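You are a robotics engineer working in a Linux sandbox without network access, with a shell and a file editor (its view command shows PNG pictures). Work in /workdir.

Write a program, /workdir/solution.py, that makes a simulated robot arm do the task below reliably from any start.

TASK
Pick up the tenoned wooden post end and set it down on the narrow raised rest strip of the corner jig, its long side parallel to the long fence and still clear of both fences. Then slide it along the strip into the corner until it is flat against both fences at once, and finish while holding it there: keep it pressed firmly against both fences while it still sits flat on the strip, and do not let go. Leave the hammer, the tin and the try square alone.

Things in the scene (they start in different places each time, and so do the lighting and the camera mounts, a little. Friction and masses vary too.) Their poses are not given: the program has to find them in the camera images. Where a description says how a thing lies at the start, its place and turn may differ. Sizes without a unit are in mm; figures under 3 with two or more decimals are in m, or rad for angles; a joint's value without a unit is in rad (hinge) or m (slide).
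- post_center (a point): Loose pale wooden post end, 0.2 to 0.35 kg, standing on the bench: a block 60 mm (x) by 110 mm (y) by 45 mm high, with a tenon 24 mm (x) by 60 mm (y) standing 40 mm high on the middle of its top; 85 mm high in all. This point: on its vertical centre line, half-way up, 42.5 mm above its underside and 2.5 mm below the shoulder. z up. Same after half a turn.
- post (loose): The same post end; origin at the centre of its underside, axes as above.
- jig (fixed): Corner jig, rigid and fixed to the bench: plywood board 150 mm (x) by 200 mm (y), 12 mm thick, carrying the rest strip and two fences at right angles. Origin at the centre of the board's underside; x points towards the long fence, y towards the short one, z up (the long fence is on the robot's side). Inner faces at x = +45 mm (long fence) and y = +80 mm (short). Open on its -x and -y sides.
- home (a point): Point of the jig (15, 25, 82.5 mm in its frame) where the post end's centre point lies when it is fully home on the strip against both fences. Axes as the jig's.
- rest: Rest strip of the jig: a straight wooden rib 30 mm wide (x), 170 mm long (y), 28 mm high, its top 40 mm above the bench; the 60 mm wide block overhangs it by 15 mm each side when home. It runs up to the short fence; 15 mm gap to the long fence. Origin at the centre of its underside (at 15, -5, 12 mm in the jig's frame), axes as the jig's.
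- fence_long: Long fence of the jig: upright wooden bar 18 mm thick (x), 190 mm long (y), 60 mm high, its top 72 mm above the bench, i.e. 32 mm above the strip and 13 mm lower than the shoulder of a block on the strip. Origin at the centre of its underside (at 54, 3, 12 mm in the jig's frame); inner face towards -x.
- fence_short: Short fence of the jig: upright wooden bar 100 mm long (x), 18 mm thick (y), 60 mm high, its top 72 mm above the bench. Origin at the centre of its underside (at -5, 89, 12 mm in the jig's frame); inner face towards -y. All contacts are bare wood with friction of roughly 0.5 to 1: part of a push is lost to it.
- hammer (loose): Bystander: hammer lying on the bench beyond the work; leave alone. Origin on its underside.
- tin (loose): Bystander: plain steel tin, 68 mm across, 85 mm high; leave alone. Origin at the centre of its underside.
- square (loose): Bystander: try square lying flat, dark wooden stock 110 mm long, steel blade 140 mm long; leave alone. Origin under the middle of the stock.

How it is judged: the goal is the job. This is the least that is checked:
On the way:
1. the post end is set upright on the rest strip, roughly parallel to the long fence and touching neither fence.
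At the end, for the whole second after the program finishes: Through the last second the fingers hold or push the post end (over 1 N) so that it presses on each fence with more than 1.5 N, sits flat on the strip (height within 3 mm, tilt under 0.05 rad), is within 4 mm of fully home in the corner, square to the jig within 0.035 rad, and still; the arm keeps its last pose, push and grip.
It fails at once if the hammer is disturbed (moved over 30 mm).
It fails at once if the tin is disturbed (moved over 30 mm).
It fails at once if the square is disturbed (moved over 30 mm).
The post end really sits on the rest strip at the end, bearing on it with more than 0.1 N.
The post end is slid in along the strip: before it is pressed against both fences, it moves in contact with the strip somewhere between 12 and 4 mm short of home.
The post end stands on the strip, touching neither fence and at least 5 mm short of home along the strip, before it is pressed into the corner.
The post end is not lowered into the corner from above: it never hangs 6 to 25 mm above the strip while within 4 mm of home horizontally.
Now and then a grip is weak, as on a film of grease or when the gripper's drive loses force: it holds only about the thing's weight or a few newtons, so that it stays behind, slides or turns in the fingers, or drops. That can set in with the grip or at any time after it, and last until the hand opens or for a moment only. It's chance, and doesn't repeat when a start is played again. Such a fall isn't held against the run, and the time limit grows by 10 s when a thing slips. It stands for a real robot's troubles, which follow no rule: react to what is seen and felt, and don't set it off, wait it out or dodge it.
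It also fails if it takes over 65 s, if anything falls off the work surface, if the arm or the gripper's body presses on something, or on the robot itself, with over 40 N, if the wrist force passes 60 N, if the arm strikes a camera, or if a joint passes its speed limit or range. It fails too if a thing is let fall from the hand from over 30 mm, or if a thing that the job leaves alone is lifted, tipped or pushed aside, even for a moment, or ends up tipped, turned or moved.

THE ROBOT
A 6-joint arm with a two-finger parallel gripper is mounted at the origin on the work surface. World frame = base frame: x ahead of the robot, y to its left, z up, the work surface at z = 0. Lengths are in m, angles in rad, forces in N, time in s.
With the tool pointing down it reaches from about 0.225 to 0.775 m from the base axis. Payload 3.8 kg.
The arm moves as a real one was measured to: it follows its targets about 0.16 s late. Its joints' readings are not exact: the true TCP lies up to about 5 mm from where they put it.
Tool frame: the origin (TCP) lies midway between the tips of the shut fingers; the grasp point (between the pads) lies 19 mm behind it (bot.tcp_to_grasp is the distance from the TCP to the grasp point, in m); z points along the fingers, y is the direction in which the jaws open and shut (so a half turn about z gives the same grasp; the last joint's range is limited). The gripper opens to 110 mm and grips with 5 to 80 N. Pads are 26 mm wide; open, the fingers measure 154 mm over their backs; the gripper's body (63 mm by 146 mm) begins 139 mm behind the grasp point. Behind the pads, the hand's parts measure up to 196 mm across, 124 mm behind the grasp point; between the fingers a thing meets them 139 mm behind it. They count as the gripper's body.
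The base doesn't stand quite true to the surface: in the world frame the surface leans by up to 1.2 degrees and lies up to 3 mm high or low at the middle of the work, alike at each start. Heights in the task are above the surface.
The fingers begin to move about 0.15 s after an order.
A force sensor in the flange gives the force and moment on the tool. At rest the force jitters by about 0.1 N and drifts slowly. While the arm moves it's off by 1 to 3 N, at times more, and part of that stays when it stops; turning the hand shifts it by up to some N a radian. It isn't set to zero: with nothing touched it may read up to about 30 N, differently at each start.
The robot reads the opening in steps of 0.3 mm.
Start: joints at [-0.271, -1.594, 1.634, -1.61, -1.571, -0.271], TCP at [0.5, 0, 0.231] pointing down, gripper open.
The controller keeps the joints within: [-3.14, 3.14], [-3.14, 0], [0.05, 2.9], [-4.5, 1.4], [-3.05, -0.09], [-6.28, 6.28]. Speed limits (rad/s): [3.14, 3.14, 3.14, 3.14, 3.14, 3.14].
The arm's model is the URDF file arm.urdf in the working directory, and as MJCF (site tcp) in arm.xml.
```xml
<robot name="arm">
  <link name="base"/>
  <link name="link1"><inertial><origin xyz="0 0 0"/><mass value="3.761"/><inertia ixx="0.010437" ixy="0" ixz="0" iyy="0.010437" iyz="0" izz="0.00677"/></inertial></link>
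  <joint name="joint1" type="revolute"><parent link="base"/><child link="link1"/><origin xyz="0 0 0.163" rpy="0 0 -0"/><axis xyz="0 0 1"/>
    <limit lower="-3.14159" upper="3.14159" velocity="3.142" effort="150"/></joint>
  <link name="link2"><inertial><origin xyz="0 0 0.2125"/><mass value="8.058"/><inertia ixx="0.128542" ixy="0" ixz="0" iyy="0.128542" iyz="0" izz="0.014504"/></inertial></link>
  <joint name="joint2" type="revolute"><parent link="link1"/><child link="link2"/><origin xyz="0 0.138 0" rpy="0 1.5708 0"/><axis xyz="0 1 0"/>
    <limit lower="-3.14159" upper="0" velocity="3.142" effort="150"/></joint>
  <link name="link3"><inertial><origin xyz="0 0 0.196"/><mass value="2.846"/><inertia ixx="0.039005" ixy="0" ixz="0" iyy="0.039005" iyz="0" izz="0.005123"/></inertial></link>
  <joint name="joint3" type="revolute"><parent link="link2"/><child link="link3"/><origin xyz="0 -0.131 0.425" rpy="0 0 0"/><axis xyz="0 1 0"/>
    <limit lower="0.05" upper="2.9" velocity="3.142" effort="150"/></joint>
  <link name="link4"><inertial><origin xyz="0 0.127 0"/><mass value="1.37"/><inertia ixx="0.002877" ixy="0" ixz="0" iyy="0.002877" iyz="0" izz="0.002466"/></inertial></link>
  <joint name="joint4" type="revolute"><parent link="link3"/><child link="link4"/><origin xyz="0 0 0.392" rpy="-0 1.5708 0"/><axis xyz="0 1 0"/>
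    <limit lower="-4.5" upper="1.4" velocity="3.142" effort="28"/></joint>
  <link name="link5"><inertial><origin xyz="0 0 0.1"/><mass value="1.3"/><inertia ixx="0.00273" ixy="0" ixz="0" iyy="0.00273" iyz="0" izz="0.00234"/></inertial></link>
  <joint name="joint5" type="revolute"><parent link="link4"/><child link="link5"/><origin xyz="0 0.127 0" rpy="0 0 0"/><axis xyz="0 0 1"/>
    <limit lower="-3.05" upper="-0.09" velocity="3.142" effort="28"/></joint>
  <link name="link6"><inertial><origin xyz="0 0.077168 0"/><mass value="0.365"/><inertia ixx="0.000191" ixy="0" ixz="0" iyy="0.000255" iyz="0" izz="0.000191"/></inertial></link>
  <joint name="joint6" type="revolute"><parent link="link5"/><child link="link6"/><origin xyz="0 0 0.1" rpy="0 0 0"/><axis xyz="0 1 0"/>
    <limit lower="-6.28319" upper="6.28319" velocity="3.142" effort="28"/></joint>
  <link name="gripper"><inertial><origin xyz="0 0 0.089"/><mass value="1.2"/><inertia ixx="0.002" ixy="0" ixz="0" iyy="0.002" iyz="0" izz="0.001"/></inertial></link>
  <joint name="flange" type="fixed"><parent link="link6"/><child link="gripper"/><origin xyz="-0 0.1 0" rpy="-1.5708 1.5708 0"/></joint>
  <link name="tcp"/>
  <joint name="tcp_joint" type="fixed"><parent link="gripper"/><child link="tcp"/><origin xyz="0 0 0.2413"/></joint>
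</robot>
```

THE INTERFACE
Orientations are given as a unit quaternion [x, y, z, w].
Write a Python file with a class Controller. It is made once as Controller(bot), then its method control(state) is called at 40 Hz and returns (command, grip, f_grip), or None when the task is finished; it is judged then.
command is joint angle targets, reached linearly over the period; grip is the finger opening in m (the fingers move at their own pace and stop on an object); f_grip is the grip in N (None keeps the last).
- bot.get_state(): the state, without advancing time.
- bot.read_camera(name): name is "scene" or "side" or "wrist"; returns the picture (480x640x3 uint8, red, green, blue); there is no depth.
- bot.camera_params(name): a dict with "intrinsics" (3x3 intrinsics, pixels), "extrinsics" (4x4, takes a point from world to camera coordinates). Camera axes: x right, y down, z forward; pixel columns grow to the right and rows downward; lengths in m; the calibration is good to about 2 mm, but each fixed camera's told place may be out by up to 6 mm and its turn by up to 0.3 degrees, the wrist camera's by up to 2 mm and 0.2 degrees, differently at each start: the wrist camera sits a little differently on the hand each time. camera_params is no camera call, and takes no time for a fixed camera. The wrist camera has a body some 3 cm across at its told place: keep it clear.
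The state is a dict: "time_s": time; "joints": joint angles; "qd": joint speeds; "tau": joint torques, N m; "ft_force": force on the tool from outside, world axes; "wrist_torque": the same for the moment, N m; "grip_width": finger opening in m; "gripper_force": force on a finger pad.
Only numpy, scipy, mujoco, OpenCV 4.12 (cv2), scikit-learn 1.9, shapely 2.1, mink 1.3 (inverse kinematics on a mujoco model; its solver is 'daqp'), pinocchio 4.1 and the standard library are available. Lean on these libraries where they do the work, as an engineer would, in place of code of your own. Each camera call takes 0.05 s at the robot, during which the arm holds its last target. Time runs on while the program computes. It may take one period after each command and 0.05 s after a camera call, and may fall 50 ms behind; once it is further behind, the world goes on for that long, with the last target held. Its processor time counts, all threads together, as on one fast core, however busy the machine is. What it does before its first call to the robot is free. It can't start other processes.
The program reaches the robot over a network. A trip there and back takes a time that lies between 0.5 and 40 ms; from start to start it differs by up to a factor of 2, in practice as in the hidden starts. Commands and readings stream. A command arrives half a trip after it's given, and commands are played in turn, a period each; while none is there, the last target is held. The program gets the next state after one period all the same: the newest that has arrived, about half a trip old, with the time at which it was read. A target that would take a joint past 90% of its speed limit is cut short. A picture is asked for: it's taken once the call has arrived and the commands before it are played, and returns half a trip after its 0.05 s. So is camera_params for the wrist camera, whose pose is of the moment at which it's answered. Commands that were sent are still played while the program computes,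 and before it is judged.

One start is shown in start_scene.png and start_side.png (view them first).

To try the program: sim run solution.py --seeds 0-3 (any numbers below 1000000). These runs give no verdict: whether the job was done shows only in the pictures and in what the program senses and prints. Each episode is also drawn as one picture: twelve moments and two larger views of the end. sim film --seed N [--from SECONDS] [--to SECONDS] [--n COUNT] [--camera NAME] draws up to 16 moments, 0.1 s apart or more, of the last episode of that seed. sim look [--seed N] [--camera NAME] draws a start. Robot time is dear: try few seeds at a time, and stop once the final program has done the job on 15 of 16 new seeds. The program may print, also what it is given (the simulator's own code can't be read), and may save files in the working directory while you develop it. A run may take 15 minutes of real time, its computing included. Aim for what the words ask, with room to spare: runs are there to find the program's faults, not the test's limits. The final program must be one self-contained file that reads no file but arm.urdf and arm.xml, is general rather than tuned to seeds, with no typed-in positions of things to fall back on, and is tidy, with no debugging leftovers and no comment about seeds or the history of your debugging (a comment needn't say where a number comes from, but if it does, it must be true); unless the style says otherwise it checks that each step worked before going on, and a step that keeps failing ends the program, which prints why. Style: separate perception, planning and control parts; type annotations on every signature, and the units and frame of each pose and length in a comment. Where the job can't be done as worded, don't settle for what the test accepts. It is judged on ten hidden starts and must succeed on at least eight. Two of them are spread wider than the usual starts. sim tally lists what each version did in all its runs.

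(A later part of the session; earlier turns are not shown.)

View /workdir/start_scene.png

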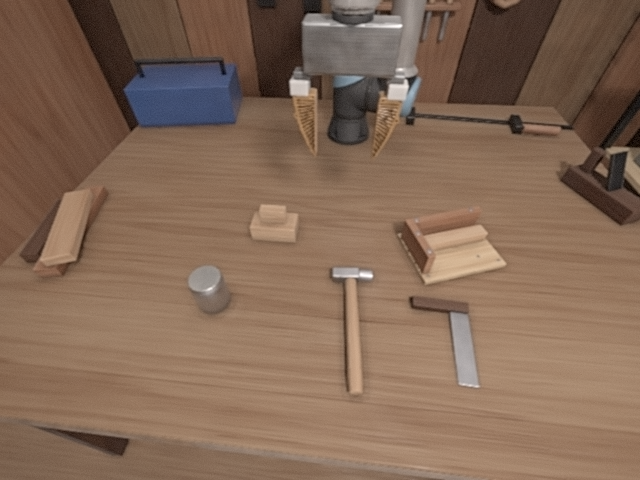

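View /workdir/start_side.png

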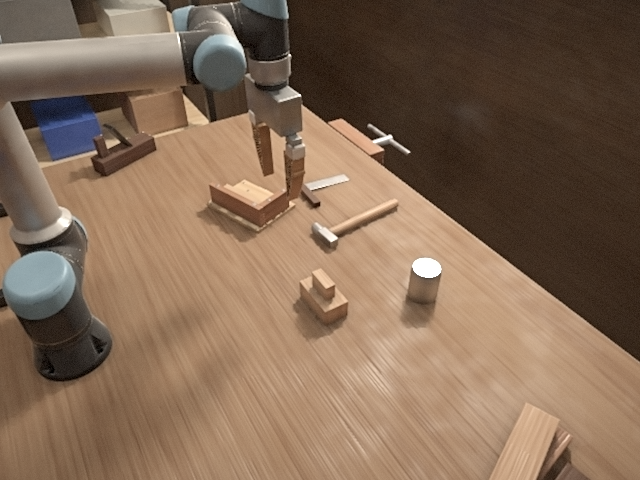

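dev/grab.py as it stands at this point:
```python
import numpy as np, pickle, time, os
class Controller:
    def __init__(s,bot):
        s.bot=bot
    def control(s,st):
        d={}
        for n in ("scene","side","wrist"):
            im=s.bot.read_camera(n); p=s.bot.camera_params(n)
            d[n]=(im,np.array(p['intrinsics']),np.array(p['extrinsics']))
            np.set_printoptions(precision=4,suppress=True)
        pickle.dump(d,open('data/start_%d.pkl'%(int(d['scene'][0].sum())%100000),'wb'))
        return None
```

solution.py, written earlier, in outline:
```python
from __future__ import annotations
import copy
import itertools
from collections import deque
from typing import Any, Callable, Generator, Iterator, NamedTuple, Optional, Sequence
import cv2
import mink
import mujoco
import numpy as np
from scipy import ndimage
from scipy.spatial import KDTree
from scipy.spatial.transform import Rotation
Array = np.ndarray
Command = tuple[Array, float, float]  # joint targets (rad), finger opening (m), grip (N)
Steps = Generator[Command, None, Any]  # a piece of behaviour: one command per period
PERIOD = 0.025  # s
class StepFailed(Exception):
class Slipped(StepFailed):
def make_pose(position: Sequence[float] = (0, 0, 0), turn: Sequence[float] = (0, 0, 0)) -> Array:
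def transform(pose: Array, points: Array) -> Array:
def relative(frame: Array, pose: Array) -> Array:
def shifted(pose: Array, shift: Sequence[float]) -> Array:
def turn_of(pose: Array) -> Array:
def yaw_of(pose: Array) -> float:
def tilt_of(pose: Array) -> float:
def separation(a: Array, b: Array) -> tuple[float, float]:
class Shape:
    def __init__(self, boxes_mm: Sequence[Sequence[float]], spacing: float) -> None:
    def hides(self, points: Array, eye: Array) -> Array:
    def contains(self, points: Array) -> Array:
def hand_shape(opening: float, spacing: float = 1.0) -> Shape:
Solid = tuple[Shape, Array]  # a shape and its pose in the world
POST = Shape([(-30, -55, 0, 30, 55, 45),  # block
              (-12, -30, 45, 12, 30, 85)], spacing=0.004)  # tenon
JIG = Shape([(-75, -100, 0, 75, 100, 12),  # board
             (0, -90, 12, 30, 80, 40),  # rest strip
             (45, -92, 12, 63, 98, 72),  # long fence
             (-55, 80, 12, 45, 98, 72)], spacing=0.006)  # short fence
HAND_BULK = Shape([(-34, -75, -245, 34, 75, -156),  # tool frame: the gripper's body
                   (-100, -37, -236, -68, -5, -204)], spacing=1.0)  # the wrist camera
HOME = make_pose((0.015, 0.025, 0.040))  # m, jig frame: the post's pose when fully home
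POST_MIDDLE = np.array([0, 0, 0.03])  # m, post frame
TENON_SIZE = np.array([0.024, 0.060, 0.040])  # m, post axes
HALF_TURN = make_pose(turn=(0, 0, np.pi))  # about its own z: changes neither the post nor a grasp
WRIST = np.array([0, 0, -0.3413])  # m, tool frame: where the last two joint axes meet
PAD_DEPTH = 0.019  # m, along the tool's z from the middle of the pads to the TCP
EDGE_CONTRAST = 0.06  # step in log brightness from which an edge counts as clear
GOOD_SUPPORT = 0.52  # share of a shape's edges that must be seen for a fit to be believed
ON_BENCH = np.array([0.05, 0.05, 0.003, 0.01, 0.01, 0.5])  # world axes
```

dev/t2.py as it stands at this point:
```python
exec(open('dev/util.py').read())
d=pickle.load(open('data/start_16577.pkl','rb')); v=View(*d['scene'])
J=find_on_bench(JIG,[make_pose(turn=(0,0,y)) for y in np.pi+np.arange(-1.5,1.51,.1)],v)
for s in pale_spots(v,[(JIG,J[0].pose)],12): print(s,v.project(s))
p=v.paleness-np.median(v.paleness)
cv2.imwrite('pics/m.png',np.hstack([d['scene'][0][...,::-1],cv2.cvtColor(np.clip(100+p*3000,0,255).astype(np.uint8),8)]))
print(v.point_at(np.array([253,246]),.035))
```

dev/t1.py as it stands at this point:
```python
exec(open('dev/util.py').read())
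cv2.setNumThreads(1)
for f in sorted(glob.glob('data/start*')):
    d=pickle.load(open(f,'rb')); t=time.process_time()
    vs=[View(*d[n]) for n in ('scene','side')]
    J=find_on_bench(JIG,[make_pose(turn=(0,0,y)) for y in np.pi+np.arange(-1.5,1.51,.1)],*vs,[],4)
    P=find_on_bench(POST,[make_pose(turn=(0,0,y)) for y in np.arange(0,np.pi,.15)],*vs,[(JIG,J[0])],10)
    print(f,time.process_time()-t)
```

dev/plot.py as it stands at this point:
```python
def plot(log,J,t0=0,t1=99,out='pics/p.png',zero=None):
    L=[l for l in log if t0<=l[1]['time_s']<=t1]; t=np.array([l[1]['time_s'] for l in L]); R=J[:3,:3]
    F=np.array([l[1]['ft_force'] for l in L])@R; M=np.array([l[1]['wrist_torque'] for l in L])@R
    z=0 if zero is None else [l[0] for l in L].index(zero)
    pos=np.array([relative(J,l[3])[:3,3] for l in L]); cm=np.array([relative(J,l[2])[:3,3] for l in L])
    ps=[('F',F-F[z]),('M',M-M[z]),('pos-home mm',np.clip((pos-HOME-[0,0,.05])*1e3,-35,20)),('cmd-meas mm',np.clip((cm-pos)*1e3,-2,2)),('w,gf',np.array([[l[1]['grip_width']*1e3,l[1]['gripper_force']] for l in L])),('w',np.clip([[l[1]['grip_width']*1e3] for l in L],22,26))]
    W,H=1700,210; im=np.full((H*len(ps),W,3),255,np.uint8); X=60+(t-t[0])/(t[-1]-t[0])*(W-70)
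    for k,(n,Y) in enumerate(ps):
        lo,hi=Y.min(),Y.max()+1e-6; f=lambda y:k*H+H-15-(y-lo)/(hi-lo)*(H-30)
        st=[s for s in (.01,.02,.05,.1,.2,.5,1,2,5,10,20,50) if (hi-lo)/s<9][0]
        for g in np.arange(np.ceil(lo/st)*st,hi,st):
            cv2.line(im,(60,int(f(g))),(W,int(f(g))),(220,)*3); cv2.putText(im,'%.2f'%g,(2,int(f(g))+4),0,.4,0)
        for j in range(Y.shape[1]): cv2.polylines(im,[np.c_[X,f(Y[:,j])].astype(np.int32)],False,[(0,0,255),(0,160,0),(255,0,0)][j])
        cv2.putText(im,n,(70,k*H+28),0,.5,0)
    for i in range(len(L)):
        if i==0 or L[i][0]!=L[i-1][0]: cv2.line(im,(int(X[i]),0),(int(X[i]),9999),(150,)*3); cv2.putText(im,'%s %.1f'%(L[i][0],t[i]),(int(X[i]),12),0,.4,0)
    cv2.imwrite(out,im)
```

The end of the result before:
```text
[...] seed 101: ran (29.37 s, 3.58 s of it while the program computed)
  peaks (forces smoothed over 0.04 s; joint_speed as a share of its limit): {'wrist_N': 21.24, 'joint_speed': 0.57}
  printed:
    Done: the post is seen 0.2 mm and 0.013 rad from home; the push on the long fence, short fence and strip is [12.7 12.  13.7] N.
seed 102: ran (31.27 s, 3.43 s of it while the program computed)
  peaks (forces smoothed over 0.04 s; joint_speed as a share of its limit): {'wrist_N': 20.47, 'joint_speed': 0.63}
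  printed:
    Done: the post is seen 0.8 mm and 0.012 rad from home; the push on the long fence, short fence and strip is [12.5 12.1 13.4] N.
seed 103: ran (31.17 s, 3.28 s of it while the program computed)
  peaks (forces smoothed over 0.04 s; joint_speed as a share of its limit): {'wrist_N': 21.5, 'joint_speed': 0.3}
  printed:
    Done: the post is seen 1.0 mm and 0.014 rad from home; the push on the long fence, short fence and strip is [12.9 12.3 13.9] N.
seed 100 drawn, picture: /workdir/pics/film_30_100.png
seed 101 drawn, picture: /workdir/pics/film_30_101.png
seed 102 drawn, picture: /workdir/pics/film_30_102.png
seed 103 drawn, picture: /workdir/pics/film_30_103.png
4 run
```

```bash
cd /workdir; sim run solution.py --seeds 104-107 | grep -v drawn; cat > dev/ends.py <<'E'
import cv2,glob,sys,os,numpy as np
ims=[]
for s in range(int(sys.argv[1]),int(sys.argv[2])+1):
    im=cv2.imread(max(glob.glob(f'pics/film_*_{s}.png'),key=os.path.getmtime))[675:]
    im=np.hstack([cv2.resize(im[110:335,140:365],None,fx=2,fy=2,interpolation=cv2.INTER_CUBIC),im[:450,680:1180]]); cv2.putText(im,str(s),(8,28),0,.9,(0,255,255),2); ims.append(im)
cv2.imwrite('pics/m.png',np.vstack([np.hstack(ims[i:i+2]) for i in range(0,len(ims),2)]))
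E
python3 dev/ends.py 100 107
```

View /workdir/pics/m.png

```text
seed 104: ran (30.92 s, 3.35 s of it while the program computed)
  peaks (forces smoothed over 0.04 s; joint_speed as a share of its limit): {'wrist_N': 20.45, 'joint_speed': 0.63}
  printed:
    Done: the post is seen 1.2 mm and 0.015 rad from home; the push on the long fence, short fence and strip is [12.6 12.2 13.4] N.
seed 105: ran (51.5 s, 12.53 s of it while the program computed)
  peaks (forces smoothed over 0.04 s; joint_speed as a share of its limit): {'wrist_N': 1.29, 'joint_speed': 0.6}
  printed:
    Trying again at 13.9 s: the post is not in the fingers.
    Trying again at 23.0 s: the post is not in the fingers.
    Trying again at 32.1 s: the post is not in the fingers.
    Trying again at 41.2 s: the post is not in the fingers.
    Giving up: the post is not in the fingers, in attempt 5 at 50 s.
seed 106: ran (29.87 s, 3.43 s of it while the program computed)
  peaks (forces smoothed over 0.04 s; joint_speed as a share of its limit): {'wrist_N': 20.18, 'joint_speed': 0.36}
  printed:
    Done: the post is seen 0.8 mm and 0.008 rad from home; the push on the long fence, short fence and strip is [12.9 12.1 13.7] N.
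seed 107: ran (31.23 s, 3.61 s of it while the program computed)
  peaks (forces smoothed over 0.04 s; joint_speed as a share of its limit): {'wrist_N': 20.83, 'joint_speed': 0.59}
  printed:
    Done: the post is seen 0.9 mm and 0.009 rad from home; the push on the long fence, short fence and strip is [12.7 12.1 13.9] N.
4 run
```

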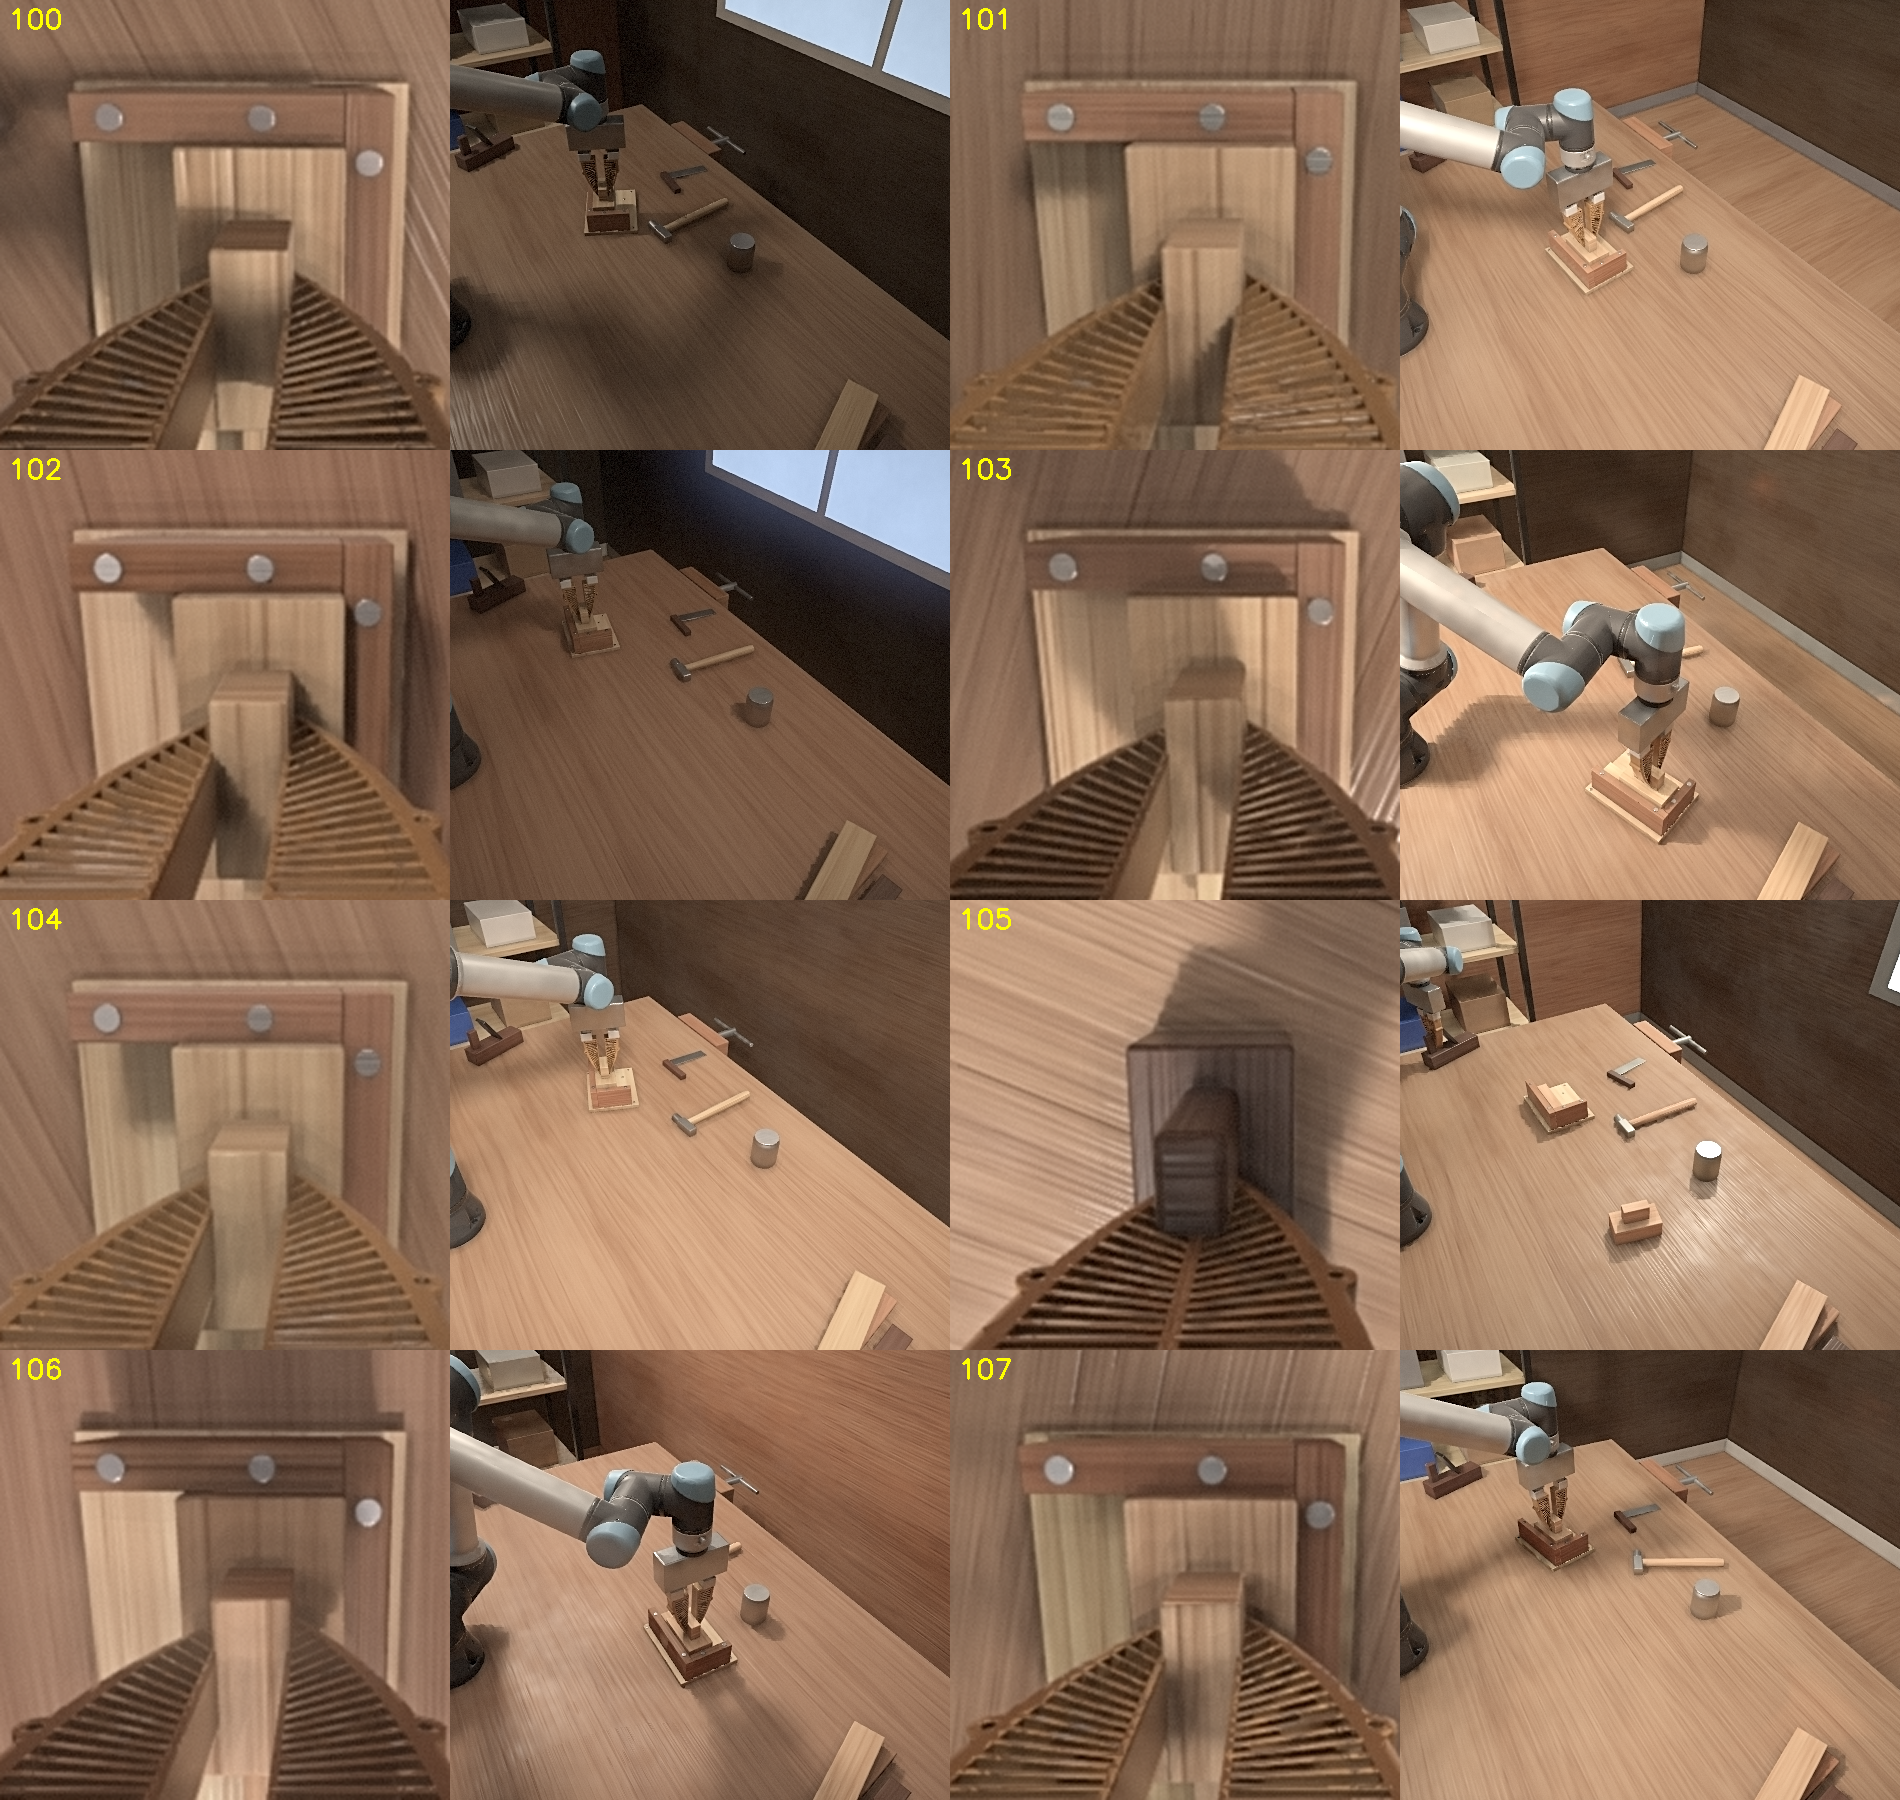

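```bash
cd /workdir; sim run dev/grab.py --seeds 105 | head -1; ls -t data/start* | head -1; sim run dev/grab.py --seeds 20-33 | tail -1; cat > dev/t1.py <<'E'
exec(open('dev/util.py').read()); import solution as S
from multiprocessing import Pool
import builtins
def one(f):
    d=pickle.load(open(f,'rb')); T=Kinematics().forward(np.array([-0.271,-1.594,1.634,-1.61,-1.571,-0.271]))
    vs=[View(*d[n],[(hand_shape(.11),T)]) for n in ('scene','side')]
    last=[]
    def srt(x,**k):
        r=builtins.sorted(x,**k); last[:]=r; return r
    S.sorted=srt; out=f[11:-4].ljust(6); t=time.process_time()
    def rep(sh,P):
        o=[(s,p) for s,p in last if separation(p,P)[0]>.1] or [(0,P)]
        def b(p):
            m=vs[0].silhouette(sh,p); L=vs[0].features[...,0]; ring=(cv2.dilate(m,np.ones((21,21),np.uint8))>m)
            return np.percentile(L[m>0],75)-np.median(L[ring])
        return ' | %.2f %s br %.2f; next %.2f %s br %.2f'%(last[0][0],P[:2,3].round(2),b(P),o[0][0],o[0][1][:2,3].round(2),b(o[0][1]))
    J=find_standing(JIG,np.pi+np.arange(-1.5,1.51,.1),*vs,[],5)[0]; out+=rep(JIG,J)
    P=find_standing(POST,np.arange(0,np.pi,.15),*vs,[(JIG,J)],10)[0]; out+=rep(POST,P)+' %.1fs'%(time.process_time()-t)
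    return out,draw(d['scene'][0],vs[0],[(JIG,J),(POST,P)],None,1)[130:400]
with Pool(4) as p: R=p.map(one,sorted(glob.glob('data/start*')))
for r in R: print(r[0])
I=[r[1] for r in R]; I+=[I[0]*0]*(-len(I)%3)
cv2.imwrite('pics/m.png',np.vstack([np.hstack(I[i:i+3]) for i in range(0,len(I),3)]))
E
OMP_NUM_THREADS=1 python3 dev/t1.py
```

```text
seed 105: ran (1.46 s)
data/start_8210.pkl
14 run
16577  | 1.97 [0.67 0.17] br 0.30; next 1.32 [0.26 0.74] br -0.21 | 1.86 [ 0.53 -0.21] br -0.00; next 1.35 [0.32 0.73] br -0.25 2.0s
17832  | 1.93 [0.42 0.28] br 0.39; next 1.30 [0.28 0.75] br -0.39 | 1.93 [ 0.49 -0.07] br 0.23; next 1.36 [0.24 0.69] br -0.53 1.9s
25719  | 1.60 [ 0.5  -0.15] br 0.28; next 1.20 [0.29 0.76] br -0.41 | 1.97 [0.52 0.34] br 0.21; next 1.61 [0.33 0.73] br -0.33 2.0s
26432  | 1.79 [0.48 0.25] br 0.33; next 1.47 [0.27 0.75] br -0.16 | 1.96 [ 0.64 -0.27] br 0.21; next 1.30 [0.33 0.73] br -0.34 2.0s
27499  | 1.87 [ 0.45 -0.2 ] br 0.16; next 1.09 [0.3  0.75] br -0.18 | 1.95 [0.6  0.28] br 0.18; next 1.47 [0.33 0.73] br -0.11 2.0s
27818  | 1.86 [0.51 0.16] br 0.32; next 1.44 [0.27 0.76] br -0.34 | 2.00 [ 0.43 -0.09] br 0.18; next 1.41 [0.33 0.74] br -0.33 1.9s
31303  | 2.03 [0.46 0.21] br 0.17; next 1.39 [0.31 0.77] br -0.40 | 1.88 [ 0.67 -0.27] br 0.26; next 1.53 [0.35 0.73] br -0.44 2.1s
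32720  | 2.06 [0.47 0.19] br 0.21; next 1.41 [0.28 0.74] br -0.27 | 1.82 [ 0.47 -0.06] br 0.20; next 1.54 [0.26 0.69] br -0.44 2.2s
37822  | 1.87 [0.57 0.2 ] br 0.35; next 1.11 [0.29 0.76] br -0.14 | 1.73 [ 0.48 -0.15] br 0.20; next 1.30 [0.33 0.73] br -0.34 1.9s
45389  | 2.06 [0.61 0.1 ] br 0.29; next 1.30 [0.28 0.75] br -0.33 | 1.77 [ 0.63 -0.17] br 0.20; next 1.33 [0.32 0.73] br -0.34 2.0s
49667  | 1.67 [ 0.48 -0.23] br 0.30; next 1.36 [0.27 0.73] br -0.41 | 2.01 [0.48 0.33] br 0.12; next 1.38 [0.25 0.69] br -0.54 1.9s
52195  | 2.04 [ 0.47 -0.27] br 0.25; next 1.09 [0.3  0.74] br -0.32 | 1.45 [0.62 0.19] br 0.03; next 1.37 [0.25 0.69] br -0.25 2.0s
57813  | 1.86 [0.51 0.14] br 0.35; next 1.31 [0.28 0.75] br -0.28 | 2.02 [ 0.55 -0.14] br 0.28; next 1.02 [0.34 0.72] br -0.28 1.9s
66854  | 1.76 [ 0.59 -0.12] br 0.34; next 1.05 [0.27 0.74] br -0.22 | 1.91 [0.48 0.26] br 0.27; next 1.26 [0.25 0.69] br -0.28 2.0s
6837   | 2.07 [ 0.43 -0.19] br 0.17; next 1.28 [0.3  0.75] br -0.50 | 1.85 [0.4  0.25] br 0.27; next 1.56 [0.26 0.69] br -0.60 2.2s
70365  | 1.96 [ 0.66 -0.22] br 0.36; next 1.40 [0.29 0.75] br -0.40 | 1.97 [0.57 0.1 ] br 0.27; next 1.41 [0.26 0.69] br -0.26 2.0s
71349  | 2.07 [ 0.54 -0.02] br 0.21; next 1.43 [0.27 0.75] br -0.39 | 1.86 [0.44 0.18] br 0.14; next 1.38 [0.25 0.69] br -0.54 1.9s
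74836  | 1.86 [ 0.46 -0.28] br 0.24; next 1.18 [0.31 0.74] br -0.38 | 1.97 [0.63 0.3 ] br 0.18; next 1.37 [0.36 0.73] br -0.13 1.9s
8210   | 1.68 [0.5  0.22] br 0.37; next 1.22 [0.29 0.75] br -0.31 | 1.36 [0.32 0.73] br -0.35; next 1.05 [ 0.7  -0.24] br 0.09 2.0s
85466  | 1.81 [0.55 0.04] br 0.23; next 1.37 [0.29 0.73] br -0.40 | 1.79 [ 0.48 -0.2 ] br 0.26; next 1.64 [0.35 0.73] br -0.34 1.9s
9176   | 1.80 [ 0.55 -0.31] br 0.34; next 1.30 [0.28 0.73] br -0.35 | 1.97 [0.57 0.2 ] br 0.31; next 1.61 [0.36 0.74] br -0.24 1.9s
96824  | 1.97 [ 0.46 -0.14] br 0.16; next 1.29 [0.29 0.73] br -0.10 | 2.03 [0.55 0.23] br 0.13; next 1.45 [0.26 0.69] br -0.53 2.0s
```

View /workdir/pics/m.png

```bash
cd /workdir; python3 - <<'E'
exec(open('dev/util.py').read())
rows=[]
for k in (8210,52195,16577):
    im=pickle.load(open(f'data/start_{k}.pkl','rb'))['scene'][0]
    L=cv2.log(cv2.GaussianBlur(im.astype(np.float32),(0,0),1.2)+8); r,g,b=cv2.split(L)
    def dev(x,n):
        s=cv2.resize(x,None,fx=1/8,fy=1/8,interpolation=cv2.INTER_AREA); return np.abs(x-cv2.resize(ndimage.median_filter(s,n),(640,480)))
    c=[dev(g-(r+b)/2,21)/.04,dev(r-b,21)/.2,dev((r+2*g+b)/4,11)/.4]
    rows.append(np.hstack([im[...,::-1]]+[cv2.cvtColor((np.clip(x,0,1)*255).astype(np.uint8),8) for x in c])[130:420])
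cv2.imwrite('pics/p.png',cv2.resize(np.vstack(rows),None,fx=.78,fy=.78,interpolation=cv2.INTER_AREA))
E
```

View /workdir/pics/p.png

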